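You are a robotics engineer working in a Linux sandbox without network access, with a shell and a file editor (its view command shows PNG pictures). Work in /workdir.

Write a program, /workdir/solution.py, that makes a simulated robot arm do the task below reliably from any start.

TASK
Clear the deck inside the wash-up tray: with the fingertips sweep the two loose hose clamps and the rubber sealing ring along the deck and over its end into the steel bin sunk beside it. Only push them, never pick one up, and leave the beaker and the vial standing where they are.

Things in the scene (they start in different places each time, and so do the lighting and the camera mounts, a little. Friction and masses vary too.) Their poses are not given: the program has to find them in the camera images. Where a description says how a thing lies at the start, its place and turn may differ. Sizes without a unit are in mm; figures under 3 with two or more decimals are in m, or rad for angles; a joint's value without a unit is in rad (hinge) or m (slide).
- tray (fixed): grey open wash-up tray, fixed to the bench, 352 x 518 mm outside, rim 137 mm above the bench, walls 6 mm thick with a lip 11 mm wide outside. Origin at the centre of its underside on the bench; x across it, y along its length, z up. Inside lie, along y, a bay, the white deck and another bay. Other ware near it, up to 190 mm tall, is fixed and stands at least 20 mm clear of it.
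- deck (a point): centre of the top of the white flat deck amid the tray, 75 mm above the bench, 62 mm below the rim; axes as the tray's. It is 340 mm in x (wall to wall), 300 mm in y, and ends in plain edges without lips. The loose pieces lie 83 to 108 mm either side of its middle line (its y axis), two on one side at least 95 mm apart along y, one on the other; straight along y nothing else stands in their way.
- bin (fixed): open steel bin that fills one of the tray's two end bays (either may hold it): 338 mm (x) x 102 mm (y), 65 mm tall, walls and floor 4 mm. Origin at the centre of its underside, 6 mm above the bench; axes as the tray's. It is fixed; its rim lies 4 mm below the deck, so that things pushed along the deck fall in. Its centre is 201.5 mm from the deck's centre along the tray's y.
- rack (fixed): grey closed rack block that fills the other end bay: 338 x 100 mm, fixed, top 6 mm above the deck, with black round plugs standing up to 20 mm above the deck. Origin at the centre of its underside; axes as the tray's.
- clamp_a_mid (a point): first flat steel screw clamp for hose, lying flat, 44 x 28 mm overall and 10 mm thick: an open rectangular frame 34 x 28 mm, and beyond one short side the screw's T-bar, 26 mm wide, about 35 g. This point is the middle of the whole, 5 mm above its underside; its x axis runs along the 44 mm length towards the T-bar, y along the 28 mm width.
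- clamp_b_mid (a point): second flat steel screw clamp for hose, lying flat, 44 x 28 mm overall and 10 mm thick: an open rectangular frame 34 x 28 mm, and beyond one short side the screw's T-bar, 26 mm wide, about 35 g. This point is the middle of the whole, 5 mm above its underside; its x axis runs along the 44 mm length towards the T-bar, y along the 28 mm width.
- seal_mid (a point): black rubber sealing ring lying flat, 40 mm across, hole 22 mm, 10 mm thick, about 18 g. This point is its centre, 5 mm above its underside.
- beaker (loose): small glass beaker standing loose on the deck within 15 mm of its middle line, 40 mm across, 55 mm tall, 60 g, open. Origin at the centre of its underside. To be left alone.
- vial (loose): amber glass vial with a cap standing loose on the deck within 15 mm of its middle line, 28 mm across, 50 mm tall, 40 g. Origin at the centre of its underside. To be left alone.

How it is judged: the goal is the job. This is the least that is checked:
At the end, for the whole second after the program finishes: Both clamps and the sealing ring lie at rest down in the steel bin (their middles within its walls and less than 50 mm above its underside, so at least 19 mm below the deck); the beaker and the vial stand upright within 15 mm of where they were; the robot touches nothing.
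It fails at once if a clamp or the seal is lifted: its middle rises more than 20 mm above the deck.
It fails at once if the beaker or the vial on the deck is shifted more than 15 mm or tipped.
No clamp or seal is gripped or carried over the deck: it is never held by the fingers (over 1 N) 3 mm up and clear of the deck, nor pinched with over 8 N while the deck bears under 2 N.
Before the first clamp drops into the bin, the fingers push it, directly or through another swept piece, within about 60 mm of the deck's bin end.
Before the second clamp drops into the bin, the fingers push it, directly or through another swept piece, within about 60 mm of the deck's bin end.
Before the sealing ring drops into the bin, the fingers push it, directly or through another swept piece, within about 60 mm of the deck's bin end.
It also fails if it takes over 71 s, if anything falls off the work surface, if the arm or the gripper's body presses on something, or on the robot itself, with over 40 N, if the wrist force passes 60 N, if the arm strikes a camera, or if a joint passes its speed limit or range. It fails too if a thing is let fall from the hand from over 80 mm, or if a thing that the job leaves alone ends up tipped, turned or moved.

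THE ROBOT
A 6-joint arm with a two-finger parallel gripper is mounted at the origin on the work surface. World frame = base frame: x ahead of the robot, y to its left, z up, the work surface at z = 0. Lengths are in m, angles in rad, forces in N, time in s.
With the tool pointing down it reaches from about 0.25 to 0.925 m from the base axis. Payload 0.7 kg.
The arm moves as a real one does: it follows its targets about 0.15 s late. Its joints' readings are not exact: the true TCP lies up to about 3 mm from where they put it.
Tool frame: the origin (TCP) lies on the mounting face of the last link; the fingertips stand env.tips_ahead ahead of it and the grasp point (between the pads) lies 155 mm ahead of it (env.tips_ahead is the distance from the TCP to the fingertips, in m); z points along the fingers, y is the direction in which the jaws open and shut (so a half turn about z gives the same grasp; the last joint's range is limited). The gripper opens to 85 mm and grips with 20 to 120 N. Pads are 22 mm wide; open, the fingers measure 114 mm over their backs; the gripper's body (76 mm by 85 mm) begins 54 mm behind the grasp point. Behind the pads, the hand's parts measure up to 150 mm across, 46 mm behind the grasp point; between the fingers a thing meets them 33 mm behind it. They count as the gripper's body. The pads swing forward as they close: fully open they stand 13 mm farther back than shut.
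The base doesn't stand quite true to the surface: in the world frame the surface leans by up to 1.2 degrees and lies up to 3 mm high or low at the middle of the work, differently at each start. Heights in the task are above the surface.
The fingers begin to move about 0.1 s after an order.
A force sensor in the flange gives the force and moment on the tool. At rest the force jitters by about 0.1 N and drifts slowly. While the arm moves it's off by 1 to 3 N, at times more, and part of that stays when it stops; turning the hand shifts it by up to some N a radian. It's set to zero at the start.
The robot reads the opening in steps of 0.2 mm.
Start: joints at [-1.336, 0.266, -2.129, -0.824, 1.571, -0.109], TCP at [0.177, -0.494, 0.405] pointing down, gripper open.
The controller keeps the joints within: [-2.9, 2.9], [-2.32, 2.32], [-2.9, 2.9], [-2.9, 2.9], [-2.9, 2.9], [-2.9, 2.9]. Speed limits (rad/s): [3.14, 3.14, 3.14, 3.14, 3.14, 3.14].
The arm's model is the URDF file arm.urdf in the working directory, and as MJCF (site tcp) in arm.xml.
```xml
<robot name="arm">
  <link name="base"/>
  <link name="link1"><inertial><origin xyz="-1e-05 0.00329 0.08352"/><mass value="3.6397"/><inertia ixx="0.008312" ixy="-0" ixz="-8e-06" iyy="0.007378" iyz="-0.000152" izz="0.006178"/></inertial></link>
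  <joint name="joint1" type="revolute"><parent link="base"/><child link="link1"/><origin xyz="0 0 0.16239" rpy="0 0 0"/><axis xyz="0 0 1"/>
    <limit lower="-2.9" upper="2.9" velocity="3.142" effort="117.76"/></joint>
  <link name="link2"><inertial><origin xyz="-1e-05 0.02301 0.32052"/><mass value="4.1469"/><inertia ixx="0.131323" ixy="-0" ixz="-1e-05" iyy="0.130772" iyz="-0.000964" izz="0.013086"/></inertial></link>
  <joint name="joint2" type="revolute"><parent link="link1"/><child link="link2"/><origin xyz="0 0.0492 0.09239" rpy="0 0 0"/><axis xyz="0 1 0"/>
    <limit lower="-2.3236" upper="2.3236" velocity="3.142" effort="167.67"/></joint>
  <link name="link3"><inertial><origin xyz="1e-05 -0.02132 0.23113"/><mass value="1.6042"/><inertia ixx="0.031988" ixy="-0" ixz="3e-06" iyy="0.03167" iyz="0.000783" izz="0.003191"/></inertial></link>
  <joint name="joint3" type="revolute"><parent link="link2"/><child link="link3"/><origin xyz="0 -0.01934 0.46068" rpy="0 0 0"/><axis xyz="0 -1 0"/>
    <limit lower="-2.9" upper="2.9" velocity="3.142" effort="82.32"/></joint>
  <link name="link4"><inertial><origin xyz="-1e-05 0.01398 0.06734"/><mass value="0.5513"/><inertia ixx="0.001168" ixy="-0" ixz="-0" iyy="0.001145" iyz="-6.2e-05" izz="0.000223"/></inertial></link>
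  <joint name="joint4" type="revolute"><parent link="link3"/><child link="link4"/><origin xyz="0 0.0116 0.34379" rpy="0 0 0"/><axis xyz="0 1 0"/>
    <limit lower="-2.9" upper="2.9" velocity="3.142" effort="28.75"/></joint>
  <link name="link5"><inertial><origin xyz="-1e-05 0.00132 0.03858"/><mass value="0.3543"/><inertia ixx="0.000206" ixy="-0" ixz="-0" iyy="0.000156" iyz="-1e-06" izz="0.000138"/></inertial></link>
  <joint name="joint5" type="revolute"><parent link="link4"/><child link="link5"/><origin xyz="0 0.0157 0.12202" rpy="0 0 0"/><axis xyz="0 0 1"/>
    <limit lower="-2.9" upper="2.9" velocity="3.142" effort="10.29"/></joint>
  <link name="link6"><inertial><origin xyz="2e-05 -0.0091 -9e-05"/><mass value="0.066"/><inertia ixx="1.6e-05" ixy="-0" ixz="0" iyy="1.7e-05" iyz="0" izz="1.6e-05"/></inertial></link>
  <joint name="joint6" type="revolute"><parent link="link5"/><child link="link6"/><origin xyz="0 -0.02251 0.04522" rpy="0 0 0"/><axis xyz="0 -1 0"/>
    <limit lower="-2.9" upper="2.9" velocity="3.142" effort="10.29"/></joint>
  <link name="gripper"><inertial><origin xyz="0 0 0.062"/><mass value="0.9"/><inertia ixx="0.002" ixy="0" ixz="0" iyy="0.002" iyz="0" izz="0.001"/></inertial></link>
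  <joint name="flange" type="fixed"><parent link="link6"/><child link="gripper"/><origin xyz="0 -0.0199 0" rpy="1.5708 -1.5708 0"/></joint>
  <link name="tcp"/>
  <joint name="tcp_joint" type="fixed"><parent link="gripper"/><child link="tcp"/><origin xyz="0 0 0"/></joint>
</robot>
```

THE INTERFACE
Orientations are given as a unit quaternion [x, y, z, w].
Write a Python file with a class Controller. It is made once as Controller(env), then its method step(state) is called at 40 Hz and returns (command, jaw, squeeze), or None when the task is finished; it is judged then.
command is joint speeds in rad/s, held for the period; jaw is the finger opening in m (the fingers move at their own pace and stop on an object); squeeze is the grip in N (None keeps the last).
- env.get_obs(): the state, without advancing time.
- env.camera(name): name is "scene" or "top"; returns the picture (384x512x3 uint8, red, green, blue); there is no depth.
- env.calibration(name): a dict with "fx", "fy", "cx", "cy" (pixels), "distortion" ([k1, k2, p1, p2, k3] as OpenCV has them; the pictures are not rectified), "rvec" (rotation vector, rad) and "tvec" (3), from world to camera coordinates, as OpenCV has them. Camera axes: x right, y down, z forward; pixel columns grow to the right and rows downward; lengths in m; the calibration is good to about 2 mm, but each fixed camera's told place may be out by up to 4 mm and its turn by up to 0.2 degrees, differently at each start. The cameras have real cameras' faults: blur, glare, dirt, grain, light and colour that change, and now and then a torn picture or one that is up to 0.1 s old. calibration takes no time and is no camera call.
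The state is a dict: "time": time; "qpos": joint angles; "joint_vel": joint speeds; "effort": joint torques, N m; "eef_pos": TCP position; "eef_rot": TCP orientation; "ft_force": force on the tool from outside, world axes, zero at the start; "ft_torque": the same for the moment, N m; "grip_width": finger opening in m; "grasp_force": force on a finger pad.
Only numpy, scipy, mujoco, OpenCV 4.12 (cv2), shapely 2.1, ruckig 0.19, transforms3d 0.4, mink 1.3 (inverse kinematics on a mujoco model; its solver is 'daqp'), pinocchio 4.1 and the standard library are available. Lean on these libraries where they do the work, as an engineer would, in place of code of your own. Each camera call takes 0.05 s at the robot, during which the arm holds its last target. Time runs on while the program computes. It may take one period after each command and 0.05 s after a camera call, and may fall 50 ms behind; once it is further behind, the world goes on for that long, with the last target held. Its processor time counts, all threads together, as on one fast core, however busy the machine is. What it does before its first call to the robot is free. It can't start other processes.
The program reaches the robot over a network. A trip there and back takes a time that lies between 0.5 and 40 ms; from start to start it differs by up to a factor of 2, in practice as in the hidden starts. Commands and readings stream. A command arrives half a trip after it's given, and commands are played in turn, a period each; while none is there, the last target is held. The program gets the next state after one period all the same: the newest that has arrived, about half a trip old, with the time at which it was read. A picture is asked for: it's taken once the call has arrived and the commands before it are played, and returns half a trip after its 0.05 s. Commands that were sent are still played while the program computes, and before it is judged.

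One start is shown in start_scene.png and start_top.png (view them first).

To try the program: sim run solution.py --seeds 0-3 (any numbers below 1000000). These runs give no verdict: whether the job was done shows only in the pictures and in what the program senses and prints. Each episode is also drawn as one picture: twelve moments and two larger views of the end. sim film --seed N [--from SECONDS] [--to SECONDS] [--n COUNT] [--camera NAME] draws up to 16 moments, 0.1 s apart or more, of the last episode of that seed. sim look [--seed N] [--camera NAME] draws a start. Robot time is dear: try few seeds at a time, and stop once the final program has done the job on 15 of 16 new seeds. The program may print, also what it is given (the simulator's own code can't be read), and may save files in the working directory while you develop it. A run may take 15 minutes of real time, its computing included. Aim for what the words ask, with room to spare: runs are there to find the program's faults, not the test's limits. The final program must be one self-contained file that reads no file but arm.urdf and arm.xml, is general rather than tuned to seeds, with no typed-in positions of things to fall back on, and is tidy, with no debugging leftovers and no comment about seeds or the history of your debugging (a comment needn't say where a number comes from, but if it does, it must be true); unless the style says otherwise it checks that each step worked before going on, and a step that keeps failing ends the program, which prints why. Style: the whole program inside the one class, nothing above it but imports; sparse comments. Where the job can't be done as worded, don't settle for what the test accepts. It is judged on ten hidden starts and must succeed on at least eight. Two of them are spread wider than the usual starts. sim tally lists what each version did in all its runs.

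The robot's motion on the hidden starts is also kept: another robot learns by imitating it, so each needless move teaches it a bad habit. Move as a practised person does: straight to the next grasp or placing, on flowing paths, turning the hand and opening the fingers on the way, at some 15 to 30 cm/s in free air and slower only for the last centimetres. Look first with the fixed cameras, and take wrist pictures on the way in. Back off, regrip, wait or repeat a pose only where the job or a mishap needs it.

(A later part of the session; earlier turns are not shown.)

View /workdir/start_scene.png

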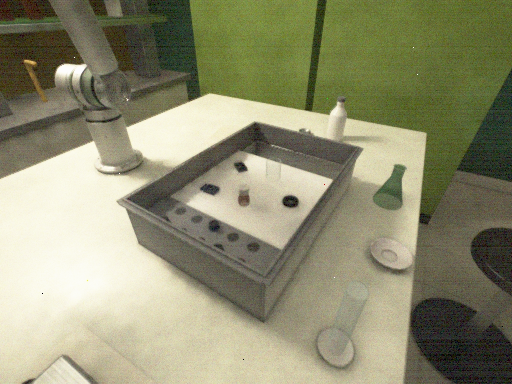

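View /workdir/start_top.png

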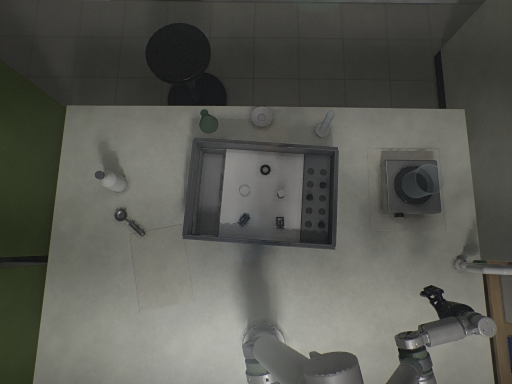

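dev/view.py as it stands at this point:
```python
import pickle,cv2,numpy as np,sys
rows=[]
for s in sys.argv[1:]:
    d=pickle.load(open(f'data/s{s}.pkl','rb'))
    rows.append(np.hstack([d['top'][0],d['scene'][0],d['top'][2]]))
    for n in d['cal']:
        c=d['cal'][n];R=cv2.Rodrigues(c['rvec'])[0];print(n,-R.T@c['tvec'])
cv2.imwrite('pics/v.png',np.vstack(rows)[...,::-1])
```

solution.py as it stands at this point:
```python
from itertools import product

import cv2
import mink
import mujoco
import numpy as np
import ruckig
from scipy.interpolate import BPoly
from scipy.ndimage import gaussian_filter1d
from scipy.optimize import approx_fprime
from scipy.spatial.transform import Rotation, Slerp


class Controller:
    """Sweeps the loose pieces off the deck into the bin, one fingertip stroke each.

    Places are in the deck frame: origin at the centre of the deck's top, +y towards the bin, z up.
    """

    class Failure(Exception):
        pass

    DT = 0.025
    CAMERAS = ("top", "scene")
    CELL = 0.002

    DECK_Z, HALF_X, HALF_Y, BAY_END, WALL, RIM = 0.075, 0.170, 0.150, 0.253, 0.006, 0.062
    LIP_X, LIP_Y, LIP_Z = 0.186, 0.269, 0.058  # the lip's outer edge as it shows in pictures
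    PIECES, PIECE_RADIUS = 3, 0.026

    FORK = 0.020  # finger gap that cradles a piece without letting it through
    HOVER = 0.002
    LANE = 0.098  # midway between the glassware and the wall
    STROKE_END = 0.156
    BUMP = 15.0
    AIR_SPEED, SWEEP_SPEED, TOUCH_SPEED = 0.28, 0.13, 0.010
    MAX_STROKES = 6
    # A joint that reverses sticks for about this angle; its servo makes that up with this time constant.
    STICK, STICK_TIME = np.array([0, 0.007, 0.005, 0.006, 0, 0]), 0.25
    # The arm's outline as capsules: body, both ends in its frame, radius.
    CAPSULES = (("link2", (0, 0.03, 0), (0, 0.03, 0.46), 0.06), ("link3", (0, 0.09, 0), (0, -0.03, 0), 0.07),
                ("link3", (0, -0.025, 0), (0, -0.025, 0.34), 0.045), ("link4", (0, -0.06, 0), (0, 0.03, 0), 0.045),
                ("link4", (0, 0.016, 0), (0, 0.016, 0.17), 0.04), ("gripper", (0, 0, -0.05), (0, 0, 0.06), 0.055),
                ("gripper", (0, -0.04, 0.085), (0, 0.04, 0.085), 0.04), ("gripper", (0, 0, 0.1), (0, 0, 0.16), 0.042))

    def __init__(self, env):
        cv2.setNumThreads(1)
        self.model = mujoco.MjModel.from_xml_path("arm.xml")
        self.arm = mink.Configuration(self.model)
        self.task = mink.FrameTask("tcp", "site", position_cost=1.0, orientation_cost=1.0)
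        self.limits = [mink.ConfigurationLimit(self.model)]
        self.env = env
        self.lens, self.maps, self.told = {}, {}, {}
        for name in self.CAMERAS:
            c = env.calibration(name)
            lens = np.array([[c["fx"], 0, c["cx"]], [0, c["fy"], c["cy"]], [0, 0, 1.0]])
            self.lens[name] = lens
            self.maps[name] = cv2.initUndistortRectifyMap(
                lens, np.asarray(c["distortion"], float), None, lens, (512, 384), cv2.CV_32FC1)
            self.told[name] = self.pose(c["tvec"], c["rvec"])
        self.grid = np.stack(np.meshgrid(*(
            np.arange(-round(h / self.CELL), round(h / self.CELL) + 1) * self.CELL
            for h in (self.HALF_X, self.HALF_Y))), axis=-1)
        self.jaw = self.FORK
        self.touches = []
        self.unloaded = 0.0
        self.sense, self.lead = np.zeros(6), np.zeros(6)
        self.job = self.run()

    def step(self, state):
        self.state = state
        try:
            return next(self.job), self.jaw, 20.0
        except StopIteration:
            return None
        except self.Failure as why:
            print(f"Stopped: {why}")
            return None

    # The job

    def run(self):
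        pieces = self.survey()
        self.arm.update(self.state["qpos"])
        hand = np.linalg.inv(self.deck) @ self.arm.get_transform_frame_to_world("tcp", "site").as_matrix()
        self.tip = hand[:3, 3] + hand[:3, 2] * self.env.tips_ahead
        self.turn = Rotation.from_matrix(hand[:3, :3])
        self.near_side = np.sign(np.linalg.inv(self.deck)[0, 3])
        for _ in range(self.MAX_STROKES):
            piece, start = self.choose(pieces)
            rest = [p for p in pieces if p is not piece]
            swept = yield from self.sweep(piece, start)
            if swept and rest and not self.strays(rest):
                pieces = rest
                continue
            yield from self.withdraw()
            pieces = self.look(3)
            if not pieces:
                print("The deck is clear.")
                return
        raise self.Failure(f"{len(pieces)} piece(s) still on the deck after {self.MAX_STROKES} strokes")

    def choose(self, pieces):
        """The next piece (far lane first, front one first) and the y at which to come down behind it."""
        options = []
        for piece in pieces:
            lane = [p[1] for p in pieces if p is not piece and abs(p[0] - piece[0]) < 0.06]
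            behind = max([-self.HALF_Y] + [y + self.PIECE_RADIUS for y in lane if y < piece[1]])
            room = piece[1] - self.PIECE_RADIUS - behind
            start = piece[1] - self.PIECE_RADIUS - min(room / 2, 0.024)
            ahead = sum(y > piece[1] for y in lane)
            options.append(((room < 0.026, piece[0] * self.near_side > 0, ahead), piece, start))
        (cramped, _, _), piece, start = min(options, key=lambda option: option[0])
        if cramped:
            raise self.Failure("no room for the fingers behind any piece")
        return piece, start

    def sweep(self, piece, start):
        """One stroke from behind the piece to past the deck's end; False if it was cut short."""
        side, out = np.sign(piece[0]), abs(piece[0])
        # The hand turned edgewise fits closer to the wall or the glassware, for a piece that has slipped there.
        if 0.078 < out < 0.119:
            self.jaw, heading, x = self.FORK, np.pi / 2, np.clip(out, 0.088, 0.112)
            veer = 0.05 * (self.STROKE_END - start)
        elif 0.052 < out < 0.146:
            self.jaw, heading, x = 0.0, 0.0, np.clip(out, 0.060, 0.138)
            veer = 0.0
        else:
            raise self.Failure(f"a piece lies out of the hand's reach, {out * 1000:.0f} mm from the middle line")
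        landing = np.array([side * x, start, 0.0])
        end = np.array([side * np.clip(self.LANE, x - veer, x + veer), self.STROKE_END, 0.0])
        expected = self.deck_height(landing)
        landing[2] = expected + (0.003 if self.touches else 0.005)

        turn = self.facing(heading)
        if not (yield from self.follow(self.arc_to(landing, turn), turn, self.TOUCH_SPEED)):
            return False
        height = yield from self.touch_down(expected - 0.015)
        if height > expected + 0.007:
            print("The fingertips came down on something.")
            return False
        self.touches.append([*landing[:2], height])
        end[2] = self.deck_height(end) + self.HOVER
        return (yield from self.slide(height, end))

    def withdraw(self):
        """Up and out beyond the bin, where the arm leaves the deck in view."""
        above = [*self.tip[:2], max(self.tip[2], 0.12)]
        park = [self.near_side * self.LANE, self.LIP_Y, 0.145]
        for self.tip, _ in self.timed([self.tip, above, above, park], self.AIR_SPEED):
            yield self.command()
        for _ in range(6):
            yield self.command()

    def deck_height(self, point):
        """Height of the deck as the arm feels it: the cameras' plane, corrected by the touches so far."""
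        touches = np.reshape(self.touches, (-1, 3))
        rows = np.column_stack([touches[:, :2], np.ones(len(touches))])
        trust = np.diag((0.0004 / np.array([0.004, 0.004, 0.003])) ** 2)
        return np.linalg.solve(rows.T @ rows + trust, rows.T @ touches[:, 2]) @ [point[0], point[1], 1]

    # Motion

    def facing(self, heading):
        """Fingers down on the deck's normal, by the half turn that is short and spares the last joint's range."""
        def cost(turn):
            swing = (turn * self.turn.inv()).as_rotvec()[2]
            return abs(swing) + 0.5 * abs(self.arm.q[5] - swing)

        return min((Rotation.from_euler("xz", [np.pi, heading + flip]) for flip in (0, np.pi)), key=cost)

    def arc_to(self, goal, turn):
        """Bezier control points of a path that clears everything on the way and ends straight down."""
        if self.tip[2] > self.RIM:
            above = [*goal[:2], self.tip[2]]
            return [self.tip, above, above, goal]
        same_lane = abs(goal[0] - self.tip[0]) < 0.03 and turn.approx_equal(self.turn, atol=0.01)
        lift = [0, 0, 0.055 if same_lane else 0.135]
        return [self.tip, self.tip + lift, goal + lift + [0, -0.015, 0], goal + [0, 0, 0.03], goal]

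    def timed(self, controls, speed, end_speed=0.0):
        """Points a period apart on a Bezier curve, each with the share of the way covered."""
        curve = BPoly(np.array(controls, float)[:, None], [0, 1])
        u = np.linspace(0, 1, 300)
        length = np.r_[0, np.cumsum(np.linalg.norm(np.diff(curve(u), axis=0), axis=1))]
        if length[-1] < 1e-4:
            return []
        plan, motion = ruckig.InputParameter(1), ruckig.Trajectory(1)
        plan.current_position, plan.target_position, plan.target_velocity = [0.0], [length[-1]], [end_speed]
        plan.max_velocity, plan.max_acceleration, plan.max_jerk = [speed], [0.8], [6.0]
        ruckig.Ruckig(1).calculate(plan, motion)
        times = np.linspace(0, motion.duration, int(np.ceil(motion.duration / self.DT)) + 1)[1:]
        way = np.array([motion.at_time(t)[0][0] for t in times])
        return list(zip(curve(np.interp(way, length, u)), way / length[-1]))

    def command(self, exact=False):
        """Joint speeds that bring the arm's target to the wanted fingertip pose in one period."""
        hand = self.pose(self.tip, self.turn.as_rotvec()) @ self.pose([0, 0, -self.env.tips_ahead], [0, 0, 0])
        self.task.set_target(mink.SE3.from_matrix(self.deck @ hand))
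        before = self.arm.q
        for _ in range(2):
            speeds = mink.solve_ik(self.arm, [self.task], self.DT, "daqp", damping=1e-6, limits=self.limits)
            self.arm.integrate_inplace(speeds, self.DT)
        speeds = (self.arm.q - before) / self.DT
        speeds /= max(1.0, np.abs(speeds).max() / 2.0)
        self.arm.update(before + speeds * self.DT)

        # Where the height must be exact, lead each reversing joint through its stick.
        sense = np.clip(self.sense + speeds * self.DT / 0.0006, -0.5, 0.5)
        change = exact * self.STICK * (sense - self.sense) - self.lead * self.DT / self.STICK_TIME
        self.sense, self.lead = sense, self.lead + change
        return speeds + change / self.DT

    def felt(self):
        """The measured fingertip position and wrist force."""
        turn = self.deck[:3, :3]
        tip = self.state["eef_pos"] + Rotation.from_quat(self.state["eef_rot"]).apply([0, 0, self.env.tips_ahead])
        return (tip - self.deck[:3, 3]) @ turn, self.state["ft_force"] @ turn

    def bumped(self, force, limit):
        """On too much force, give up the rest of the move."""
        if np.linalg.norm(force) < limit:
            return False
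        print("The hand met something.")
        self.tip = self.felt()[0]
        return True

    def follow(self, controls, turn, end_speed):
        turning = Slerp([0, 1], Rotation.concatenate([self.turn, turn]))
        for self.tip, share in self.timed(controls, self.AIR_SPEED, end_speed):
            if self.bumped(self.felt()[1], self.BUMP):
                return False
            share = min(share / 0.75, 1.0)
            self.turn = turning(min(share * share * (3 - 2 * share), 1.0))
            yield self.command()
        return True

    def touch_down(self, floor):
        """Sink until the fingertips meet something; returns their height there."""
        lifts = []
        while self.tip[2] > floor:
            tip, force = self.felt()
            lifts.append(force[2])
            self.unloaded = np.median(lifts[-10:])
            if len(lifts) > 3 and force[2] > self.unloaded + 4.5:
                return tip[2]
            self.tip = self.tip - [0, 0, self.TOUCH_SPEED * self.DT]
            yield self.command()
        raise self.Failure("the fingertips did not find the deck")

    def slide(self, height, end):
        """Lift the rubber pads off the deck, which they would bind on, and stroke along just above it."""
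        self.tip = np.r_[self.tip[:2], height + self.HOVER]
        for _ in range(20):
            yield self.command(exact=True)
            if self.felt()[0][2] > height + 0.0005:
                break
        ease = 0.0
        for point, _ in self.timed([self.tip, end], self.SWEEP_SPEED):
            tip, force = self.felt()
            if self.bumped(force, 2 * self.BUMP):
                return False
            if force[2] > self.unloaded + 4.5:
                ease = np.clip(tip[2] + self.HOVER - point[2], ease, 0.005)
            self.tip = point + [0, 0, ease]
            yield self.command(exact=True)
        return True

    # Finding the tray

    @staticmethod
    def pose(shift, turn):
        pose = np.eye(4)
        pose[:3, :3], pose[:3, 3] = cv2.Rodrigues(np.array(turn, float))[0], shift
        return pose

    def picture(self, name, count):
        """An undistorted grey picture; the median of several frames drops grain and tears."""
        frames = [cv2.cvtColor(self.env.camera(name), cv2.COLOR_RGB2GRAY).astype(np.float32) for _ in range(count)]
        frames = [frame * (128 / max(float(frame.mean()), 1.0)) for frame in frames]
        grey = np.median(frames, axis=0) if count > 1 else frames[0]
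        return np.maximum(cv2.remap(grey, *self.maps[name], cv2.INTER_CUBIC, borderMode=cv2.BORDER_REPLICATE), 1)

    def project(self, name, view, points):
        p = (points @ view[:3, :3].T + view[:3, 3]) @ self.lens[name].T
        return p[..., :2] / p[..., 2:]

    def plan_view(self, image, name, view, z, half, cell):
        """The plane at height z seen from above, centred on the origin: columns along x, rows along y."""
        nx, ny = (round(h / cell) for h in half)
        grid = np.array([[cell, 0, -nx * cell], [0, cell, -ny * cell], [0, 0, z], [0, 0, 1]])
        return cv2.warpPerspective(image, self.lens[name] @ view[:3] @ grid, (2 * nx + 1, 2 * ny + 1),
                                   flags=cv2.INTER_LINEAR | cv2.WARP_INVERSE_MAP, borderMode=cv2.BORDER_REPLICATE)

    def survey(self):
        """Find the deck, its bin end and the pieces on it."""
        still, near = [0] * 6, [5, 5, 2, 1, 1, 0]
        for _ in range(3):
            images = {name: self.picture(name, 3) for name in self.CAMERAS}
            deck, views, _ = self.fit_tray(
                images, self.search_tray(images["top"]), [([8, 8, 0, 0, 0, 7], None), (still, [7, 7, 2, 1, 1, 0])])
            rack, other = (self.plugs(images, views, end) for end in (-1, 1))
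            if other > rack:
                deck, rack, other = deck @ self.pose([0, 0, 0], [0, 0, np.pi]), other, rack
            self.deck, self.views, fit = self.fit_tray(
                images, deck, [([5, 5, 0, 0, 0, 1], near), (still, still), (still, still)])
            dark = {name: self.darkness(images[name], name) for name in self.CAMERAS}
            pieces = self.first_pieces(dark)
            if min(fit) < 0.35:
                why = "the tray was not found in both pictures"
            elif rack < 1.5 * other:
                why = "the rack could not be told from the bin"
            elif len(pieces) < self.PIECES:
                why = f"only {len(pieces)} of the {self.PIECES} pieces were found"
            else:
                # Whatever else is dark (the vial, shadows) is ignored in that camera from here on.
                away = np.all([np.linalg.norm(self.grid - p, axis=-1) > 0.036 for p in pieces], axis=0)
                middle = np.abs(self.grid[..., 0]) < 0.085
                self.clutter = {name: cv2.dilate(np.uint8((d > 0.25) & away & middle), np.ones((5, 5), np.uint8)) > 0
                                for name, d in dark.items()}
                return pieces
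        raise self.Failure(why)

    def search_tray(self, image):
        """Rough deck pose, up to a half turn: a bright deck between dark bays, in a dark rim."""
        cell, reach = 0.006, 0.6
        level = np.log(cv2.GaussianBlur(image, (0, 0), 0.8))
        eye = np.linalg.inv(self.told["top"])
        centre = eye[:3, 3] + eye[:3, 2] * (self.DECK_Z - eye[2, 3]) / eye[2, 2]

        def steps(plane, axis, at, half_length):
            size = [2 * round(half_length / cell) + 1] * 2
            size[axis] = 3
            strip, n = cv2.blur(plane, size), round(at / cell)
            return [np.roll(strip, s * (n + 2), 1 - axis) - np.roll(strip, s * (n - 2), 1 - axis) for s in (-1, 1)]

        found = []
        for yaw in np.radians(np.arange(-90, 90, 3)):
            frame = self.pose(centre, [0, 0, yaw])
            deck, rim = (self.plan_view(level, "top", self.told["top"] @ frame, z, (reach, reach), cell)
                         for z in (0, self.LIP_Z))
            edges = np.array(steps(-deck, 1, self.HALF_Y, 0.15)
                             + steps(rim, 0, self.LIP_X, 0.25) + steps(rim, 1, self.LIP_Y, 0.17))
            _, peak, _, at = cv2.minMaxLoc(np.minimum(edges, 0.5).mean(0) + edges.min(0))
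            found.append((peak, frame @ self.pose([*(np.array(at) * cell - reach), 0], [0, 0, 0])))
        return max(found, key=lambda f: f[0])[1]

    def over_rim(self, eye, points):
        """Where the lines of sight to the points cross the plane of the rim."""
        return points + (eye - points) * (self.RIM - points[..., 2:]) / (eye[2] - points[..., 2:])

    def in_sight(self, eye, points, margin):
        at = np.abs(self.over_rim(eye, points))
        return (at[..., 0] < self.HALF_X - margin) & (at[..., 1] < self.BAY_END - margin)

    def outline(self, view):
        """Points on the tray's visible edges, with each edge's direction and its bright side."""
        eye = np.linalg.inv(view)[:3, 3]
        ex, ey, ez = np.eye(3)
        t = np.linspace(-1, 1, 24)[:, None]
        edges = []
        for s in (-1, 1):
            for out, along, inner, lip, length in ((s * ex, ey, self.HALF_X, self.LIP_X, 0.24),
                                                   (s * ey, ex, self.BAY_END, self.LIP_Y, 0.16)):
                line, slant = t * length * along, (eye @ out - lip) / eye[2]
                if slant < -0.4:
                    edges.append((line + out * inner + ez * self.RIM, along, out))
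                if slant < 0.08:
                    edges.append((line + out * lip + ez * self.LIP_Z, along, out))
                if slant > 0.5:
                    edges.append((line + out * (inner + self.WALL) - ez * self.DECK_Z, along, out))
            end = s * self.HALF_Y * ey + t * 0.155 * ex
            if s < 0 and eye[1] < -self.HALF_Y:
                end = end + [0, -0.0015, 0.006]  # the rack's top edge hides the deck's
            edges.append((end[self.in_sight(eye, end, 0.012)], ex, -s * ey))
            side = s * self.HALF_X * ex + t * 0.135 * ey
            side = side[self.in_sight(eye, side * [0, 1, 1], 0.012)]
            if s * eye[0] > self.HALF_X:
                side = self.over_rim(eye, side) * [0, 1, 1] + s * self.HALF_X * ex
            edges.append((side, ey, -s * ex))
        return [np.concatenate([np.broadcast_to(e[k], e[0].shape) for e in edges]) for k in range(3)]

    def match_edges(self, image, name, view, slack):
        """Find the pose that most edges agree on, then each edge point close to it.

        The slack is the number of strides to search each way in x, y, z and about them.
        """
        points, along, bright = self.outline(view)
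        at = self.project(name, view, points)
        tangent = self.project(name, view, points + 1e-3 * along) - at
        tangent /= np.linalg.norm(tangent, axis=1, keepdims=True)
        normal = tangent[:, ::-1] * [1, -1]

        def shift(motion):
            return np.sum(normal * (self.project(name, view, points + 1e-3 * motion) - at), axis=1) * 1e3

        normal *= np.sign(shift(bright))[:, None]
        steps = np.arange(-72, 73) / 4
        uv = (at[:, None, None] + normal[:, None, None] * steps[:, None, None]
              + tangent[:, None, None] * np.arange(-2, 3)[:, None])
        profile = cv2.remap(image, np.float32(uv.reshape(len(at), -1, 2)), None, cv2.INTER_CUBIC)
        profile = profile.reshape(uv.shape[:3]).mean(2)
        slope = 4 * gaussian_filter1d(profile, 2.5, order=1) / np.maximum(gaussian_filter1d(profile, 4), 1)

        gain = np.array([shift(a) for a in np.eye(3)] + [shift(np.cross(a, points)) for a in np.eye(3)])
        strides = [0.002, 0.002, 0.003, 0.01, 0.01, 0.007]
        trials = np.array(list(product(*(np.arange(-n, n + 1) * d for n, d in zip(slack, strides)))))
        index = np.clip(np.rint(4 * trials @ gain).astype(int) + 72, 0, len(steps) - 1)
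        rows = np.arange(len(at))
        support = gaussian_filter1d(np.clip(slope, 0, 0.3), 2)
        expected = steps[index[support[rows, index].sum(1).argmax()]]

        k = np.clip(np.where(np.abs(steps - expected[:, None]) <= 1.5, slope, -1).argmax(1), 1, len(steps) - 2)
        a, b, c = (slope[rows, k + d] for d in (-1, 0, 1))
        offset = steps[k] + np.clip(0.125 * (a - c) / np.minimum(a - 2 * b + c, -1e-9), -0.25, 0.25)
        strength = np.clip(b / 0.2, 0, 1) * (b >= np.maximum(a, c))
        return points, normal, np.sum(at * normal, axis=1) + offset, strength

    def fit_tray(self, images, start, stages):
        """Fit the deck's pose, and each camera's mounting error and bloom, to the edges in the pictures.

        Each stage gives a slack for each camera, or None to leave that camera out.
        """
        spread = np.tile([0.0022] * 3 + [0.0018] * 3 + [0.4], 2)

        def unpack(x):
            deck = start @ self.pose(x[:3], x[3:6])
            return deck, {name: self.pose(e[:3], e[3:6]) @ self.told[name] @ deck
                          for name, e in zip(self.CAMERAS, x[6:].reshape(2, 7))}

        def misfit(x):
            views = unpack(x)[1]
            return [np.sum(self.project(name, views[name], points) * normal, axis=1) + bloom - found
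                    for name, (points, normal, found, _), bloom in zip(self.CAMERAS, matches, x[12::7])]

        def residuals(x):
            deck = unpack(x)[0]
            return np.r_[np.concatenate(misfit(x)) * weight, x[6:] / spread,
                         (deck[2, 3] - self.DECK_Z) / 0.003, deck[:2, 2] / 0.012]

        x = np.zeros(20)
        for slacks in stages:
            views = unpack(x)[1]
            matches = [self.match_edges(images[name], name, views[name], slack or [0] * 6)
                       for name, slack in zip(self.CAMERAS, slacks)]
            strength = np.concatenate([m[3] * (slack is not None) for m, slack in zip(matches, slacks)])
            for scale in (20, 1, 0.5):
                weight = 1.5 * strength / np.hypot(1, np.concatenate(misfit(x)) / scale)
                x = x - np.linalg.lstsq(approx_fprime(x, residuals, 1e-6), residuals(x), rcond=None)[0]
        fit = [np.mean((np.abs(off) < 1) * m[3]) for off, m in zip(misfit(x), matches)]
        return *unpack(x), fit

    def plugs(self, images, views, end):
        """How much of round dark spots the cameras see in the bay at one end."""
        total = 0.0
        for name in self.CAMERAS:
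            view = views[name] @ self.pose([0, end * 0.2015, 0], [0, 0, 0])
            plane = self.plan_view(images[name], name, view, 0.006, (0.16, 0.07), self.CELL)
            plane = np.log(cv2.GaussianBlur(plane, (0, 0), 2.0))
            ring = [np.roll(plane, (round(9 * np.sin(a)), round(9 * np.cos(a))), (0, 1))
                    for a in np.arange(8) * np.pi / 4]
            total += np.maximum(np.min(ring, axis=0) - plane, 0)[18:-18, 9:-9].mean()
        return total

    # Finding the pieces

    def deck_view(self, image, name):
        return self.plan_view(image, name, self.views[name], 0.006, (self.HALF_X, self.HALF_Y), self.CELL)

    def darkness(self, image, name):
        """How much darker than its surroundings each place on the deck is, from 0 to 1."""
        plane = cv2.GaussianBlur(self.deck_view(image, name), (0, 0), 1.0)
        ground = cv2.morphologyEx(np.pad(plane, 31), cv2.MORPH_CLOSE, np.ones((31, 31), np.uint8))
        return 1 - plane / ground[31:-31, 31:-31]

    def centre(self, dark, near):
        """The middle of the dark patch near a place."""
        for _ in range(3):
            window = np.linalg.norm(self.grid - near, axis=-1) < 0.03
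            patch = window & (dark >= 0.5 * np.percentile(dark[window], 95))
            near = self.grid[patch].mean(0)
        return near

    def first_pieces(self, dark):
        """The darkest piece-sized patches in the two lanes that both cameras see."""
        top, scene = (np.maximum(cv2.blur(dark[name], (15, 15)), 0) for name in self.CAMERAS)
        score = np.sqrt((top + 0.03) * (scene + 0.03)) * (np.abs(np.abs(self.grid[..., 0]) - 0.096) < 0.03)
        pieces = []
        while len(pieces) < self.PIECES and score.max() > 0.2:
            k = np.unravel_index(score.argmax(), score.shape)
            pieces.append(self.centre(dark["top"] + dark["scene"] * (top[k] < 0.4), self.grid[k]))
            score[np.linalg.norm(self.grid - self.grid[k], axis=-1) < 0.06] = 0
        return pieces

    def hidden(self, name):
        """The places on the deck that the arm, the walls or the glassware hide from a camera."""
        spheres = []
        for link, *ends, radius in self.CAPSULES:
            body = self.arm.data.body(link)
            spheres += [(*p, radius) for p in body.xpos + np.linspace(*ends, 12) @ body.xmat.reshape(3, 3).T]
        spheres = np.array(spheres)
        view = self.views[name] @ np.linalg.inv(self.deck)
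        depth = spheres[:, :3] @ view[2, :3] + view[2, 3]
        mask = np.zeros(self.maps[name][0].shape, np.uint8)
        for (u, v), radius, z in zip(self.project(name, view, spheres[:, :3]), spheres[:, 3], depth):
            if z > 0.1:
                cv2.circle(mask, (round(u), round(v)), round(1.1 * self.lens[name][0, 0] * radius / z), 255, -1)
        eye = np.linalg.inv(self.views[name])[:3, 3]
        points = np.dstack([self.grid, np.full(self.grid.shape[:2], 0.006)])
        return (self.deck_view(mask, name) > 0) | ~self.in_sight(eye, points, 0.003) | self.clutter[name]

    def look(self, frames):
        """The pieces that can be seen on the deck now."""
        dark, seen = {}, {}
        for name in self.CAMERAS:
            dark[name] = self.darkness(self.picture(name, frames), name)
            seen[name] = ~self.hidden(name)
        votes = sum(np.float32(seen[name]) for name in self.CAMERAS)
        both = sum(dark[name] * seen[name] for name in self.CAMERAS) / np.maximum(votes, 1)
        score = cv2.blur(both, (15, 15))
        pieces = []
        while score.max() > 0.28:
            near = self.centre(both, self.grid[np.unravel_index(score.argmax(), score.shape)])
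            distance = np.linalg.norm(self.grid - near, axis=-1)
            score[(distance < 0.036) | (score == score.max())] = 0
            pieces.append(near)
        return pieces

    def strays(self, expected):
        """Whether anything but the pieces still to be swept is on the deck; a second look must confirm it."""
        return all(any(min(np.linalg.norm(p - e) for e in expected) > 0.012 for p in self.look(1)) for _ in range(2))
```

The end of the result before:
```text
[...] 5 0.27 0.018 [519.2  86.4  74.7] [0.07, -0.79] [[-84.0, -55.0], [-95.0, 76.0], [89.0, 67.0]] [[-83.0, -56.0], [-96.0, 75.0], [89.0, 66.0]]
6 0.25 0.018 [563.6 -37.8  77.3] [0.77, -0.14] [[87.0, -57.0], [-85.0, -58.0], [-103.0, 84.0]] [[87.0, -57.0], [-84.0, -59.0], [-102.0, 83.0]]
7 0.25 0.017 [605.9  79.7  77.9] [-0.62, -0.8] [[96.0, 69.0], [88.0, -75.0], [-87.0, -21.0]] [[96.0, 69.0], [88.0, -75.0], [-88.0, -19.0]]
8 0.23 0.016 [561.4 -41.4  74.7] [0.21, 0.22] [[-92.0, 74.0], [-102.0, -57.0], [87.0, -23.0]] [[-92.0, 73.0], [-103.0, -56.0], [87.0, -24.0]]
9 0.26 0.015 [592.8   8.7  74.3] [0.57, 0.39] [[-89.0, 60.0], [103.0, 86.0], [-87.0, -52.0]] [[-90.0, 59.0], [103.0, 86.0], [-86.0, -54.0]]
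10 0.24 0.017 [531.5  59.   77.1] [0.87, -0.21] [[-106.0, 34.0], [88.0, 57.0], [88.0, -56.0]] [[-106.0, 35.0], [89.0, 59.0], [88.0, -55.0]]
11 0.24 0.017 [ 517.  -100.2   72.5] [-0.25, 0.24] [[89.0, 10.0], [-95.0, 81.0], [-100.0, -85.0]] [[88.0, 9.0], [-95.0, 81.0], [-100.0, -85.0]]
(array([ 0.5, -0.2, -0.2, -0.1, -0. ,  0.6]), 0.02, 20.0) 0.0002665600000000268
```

```bash
cd /workdir; python - <<'E'
s=open('solution.py').read()
s=s.replace("if height > expected + 0.007:","if height > expected + (0.004 if self.touches else 0.007):").replace("room < 0.026","room < 0.022")
open('solution.py','w').write(s)
import pickle,numpy as np
for k in (9,11,6,8,2,3):
    d=pickle.load(open(f'data/r{k}.pkl','rb')); L=np.array(d['log']); p=L[:,4:7]*1e3; o=[]
    for T in np.array(d['touches'])*1e3:
        i=np.argmin(np.linalg.norm(p-T,axis=1)); j=i
        while p[j,2]<T[2]+11: j-=1
        o.append((p[j,:2]-T[:2]).round(1).tolist())
    m=(abs(p[:,1])<130)&(abs(p[:,0])<200); h=55-p[m,2]
    hw=np.interp(h,[-10,0,15,37,51,88],[0,18,20,25,43,67]); cl=np.where(h>-10,abs(p[m,0])-hw-35,99)
    v=np.linalg.norm(np.diff(p,axis=0),axis=1)/np.diff(L[:,0])
    print(k,'xy miss 11 mm up',o,'worst-case glass clearance %.1f'%cl.min(),'min z over middle %.0f'%p[m&(abs(p[:,0])<55),2].min(),'vmax %.0f'%v.max())
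E
sim run solution.py --seeds 100-107
```

```text
9 xy miss 11 mm up [[0.8, -0.2], [4.8, 3.6], [1.7, 2.0]] worst-case glass clearance 5.1 min z over middle 76 vmax 282
11 xy miss 11 mm up [[1.7, -0.5], [4.8, 1.9], [1.2, 2.8]] worst-case glass clearance 7.2 min z over middle 83 vmax 283
6 xy miss 11 mm up [[0.8, -0.6], [4.8, 3.4], [1.7, 2.5]] worst-case glass clearance 5.1 min z over middle 77 vmax 282
8 xy miss 11 mm up [[0.9, -0.3], [5.3, 2.6], [1.5, 2.9]] worst-case glass clearance 6.0 min z over middle 86 vmax 282
2 xy miss 11 mm up [[-1.6, 0.4], [-0.8, 1.8], [0.3, 4.7]] worst-case glass clearance 6.0 min z over middle 81 vmax 289
3 xy miss 11 mm up [[-1.1, 0.4], [-2.1, 1.3], [1.6, 4.1]] worst-case glass clearance 5.9 min z over middle 78 vmax 291
seed 100: ran (18.83 s, 0.21 s of it while the program computed)
  peaks (forces smoothed over 0.04 s; joint_speed as a share of its limit): {'wrist_N': 17.8, 'joint_speed': 0.3}
  printed:
    The deck is clear.
seed 101: ran (18.52 s, 0.23 s of it while the program computed)
  peaks (forces smoothed over 0.04 s; joint_speed as a share of its limit): {'wrist_N': 20.07, 'joint_speed': 0.28}
  printed:
    The deck is clear.
seed 102: ran (19.79 s, 0.23 s of it while the program computed)
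  peaks (forces smoothed over 0.04 s; joint_speed as a share of its limit): {'wrist_N': 18.29, 'joint_speed': 0.37}
  printed:
    The deck is clear.
seed 103: ran (17.93 s, 0.22 s of it while the program computed)
  peaks (forces smoothed over 0.04 s; joint_speed as a share of its limit): {'wrist_N': 18.9, 'joint_speed': 0.32}
  printed:
    The deck is clear.
seed 104: ran (18.48 s, 0.23 s of it while the program computed)
  peaks (forces smoothed over 0.04 s; joint_speed as a share of its limit): {'wrist_N': 18.78, 'joint_speed': 0.35}
  printed:
    The deck is clear.
seed 105: ran (19.67 s, 0.2 s of it while the program computed)
  peaks (forces smoothed over 0.04 s; joint_speed as a share of its limit): {'wrist_N': 17.69, 'joint_speed': 0.29}
  printed:
    The deck is clear.
seed 106: ran (18.91 s, 0.2 s of it while the program computed)
  peaks (forces smoothed over 0.04 s; joint_speed as a share of its limit): {'wrist_N': 17.58, 'joint_speed': 0.32}
  printed:
    The deck is clear.
seed 107: ran (18.75 s, 0.21 s of it while the program computed)
  peaks (forces smoothed over 0.04 s; joint_speed as a share of its limit): {'wrist_N': 17.14, 'joint_speed': 0.31}
  printed:
    The deck is clear.
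seed 100 drawn, picture: /workdir/pics/film_34_100.png
seed 101 drawn, picture: /workdir/pics/film_34_101.png
seed 102 drawn, picture: /workdir/pics/film_34_102.png
seed 103 drawn, picture: /workdir/pics/film_34_103.png
seed 104 drawn, picture: /workdir/pics/film_34_104.png
seed 105 drawn, picture: /workdir/pics/film_34_105.png
seed 106 drawn, picture: /workdir/pics/film_34_106.png
seed 107 drawn, picture: /workdir/pics/film_34_107.png
8 run
```

```bash
cd /workdir; cat > dev/ver.py <<'E'
import sys,subprocess,glob,cv2,numpy as np
tiles=[]
for s in sys.argv[1:]:
    p=subprocess.run(['sim','look','--seed',s,'--camera','top'],capture_output=True,text=True).stdout.split()[-1]
    a=cv2.imread(p); f=cv2.imread(sorted(glob.glob(f'pics/film_*_{s}.png'))[-1]); b=cv2.resize(f[675:,:600],(512,384),interpolation=cv2.INTER_AREA)
    def crop(im):
        c=im[115:275,140:380].astype(np.float32); c=np.clip(c*235/np.percentile(c,98),0,255); return cv2.resize(np.uint8(c),None,fx=2,fy=2,interpolation=cv2.INTER_CUBIC)
    A,B=crop(a),crop(b); g=lambda x:cv2.cvtColor(x,6)
    C=np.dstack([g(A),g(B),g(B)]); cv2.putText(C,s,(5,20),0,.7,(0,0,255),2); tiles.append(np.hstack([B,C]))
cv2.imwrite('pics/v.png',np.vstack([np.hstack(tiles[i:i+2]) for i in range(0,len(tiles),2)]))
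E
python dev/ver.py 100 101 102 103 104 105 106 107
```

View /workdir/pics/v.png

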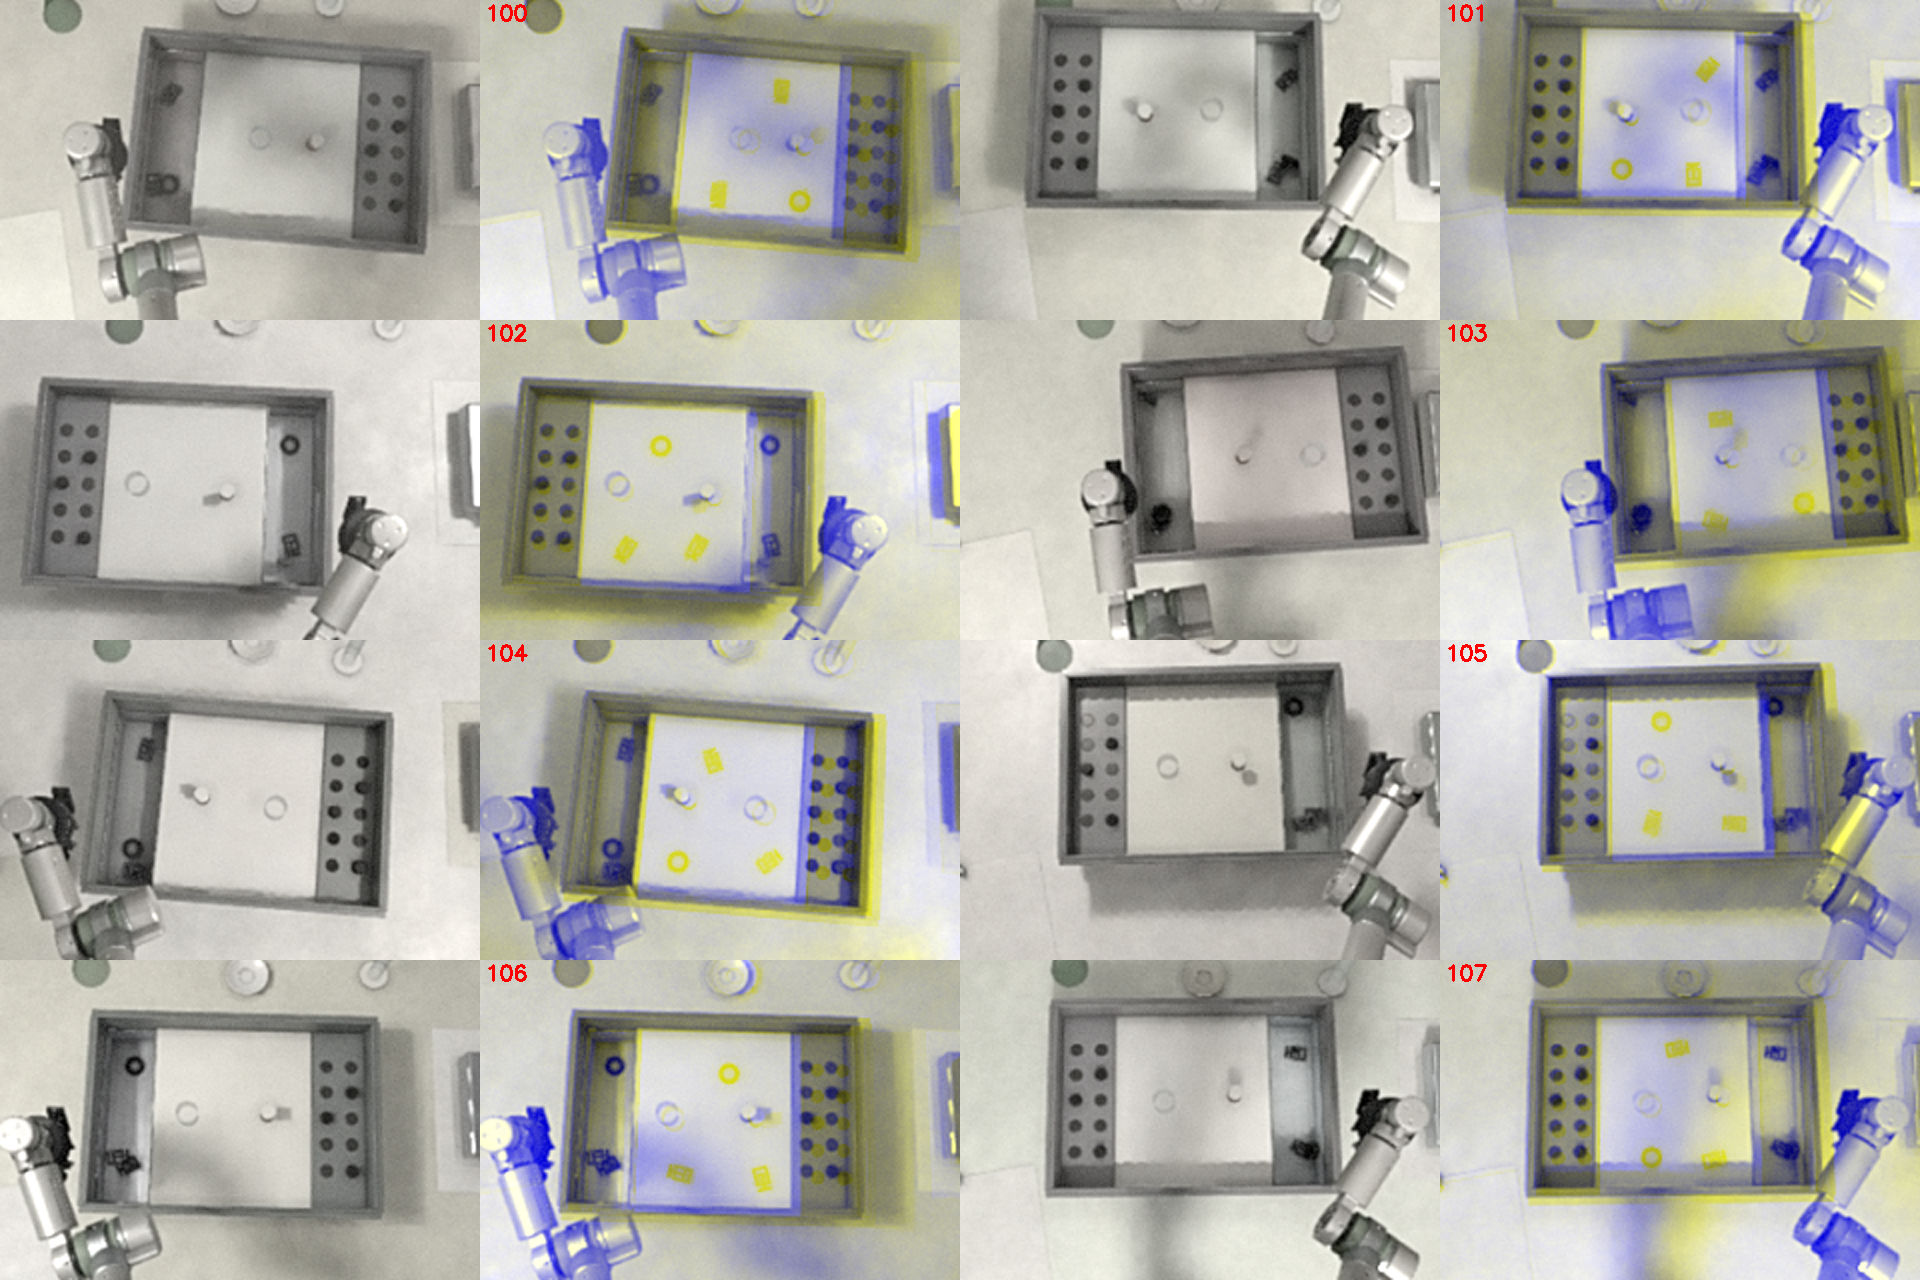

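```bash
cd /workdir; python - <<'E'
s=open('dev/ver.py').read()
s=s.replace("    C=np.dstack","""    hp=lambda x:(lambda y:cv2.GaussianBlur(y,(0,0),2)-cv2.GaussianBlur(y,(0,0),8))(np.log(g(x).astype(np.float32)+20))
    w=np.eye(2,3,dtype=np.float32); w[:,2]=cv2.phaseCorrelate(hp(B),hp(A))[0]
    m=np.zeros(A.shape[:2],np.uint8); m[30:255]=1
    w=cv2.findTransformECC(hp(B),hp(A),w,cv2.MOTION_AFFINE,(3,100,1e-5),m,1)[1]; A=cv2.warpAffine(A,w,A.shape[1::-1],flags=cv2.INTER_LINEAR|cv2.WARP_INVERSE_MAP,borderMode=1)
    C=np.dstack""")
open('dev/ver.py','w').write(s)
E
python dev/ver.py 100 101 102 103 104 105 106 107; sim film --seed 102 --from 10.5 --to 18.5 --n 16 --camera top; python - <<'E'
import cv2,numpy as np
f=cv2.imread('/workdir/pics/film_34_102.png'); cv2.imwrite('/workdir/pics/w.png',np.hstack([cv2.resize(f[675+160:675+310,230:380],None,fx=5,fy=5,interpolation=2),cv2.resize(f[675+100:675+350,700:1000],None,fx=3,fy=3,interpolation=2)]))
E
```

View /workdir/pics/v.png

View /workdir/pics/w.png

```text
picture: /workdir/pics/part_1_102.png
Traceback (most recent call last):
  File "/workdir/dev/ver.py", line 12, in <module>
    w=cv2.findTransformECC(hp(B),hp(A),w,cv2.MOTION_AFFINE,(3,100,1e-5),m,1)[1]; A=cv2.warpAffine(A,w,A.shape[1::-1],flags=cv2.INTER_LINEAR|cv2.WARP_INVERSE_MAP,borderMode=1)
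      ~~~~~~~~~~~~~~~~~~~~^^^^^^^^^^^^^^^^^^^^^^^^^^^^^^^^^^^^^^^^^^^^^^^^^^
cv2.error: OpenCV(4.12.0) /io/opencv/modules/video/src/ecc.cpp:589: error: (-7:Iterations do not converge) The algorithm stopped before its convergence. The correlation is going to be minimized. Images may be uncorrelated or non-overlapped in function 'findTransformECC'
```

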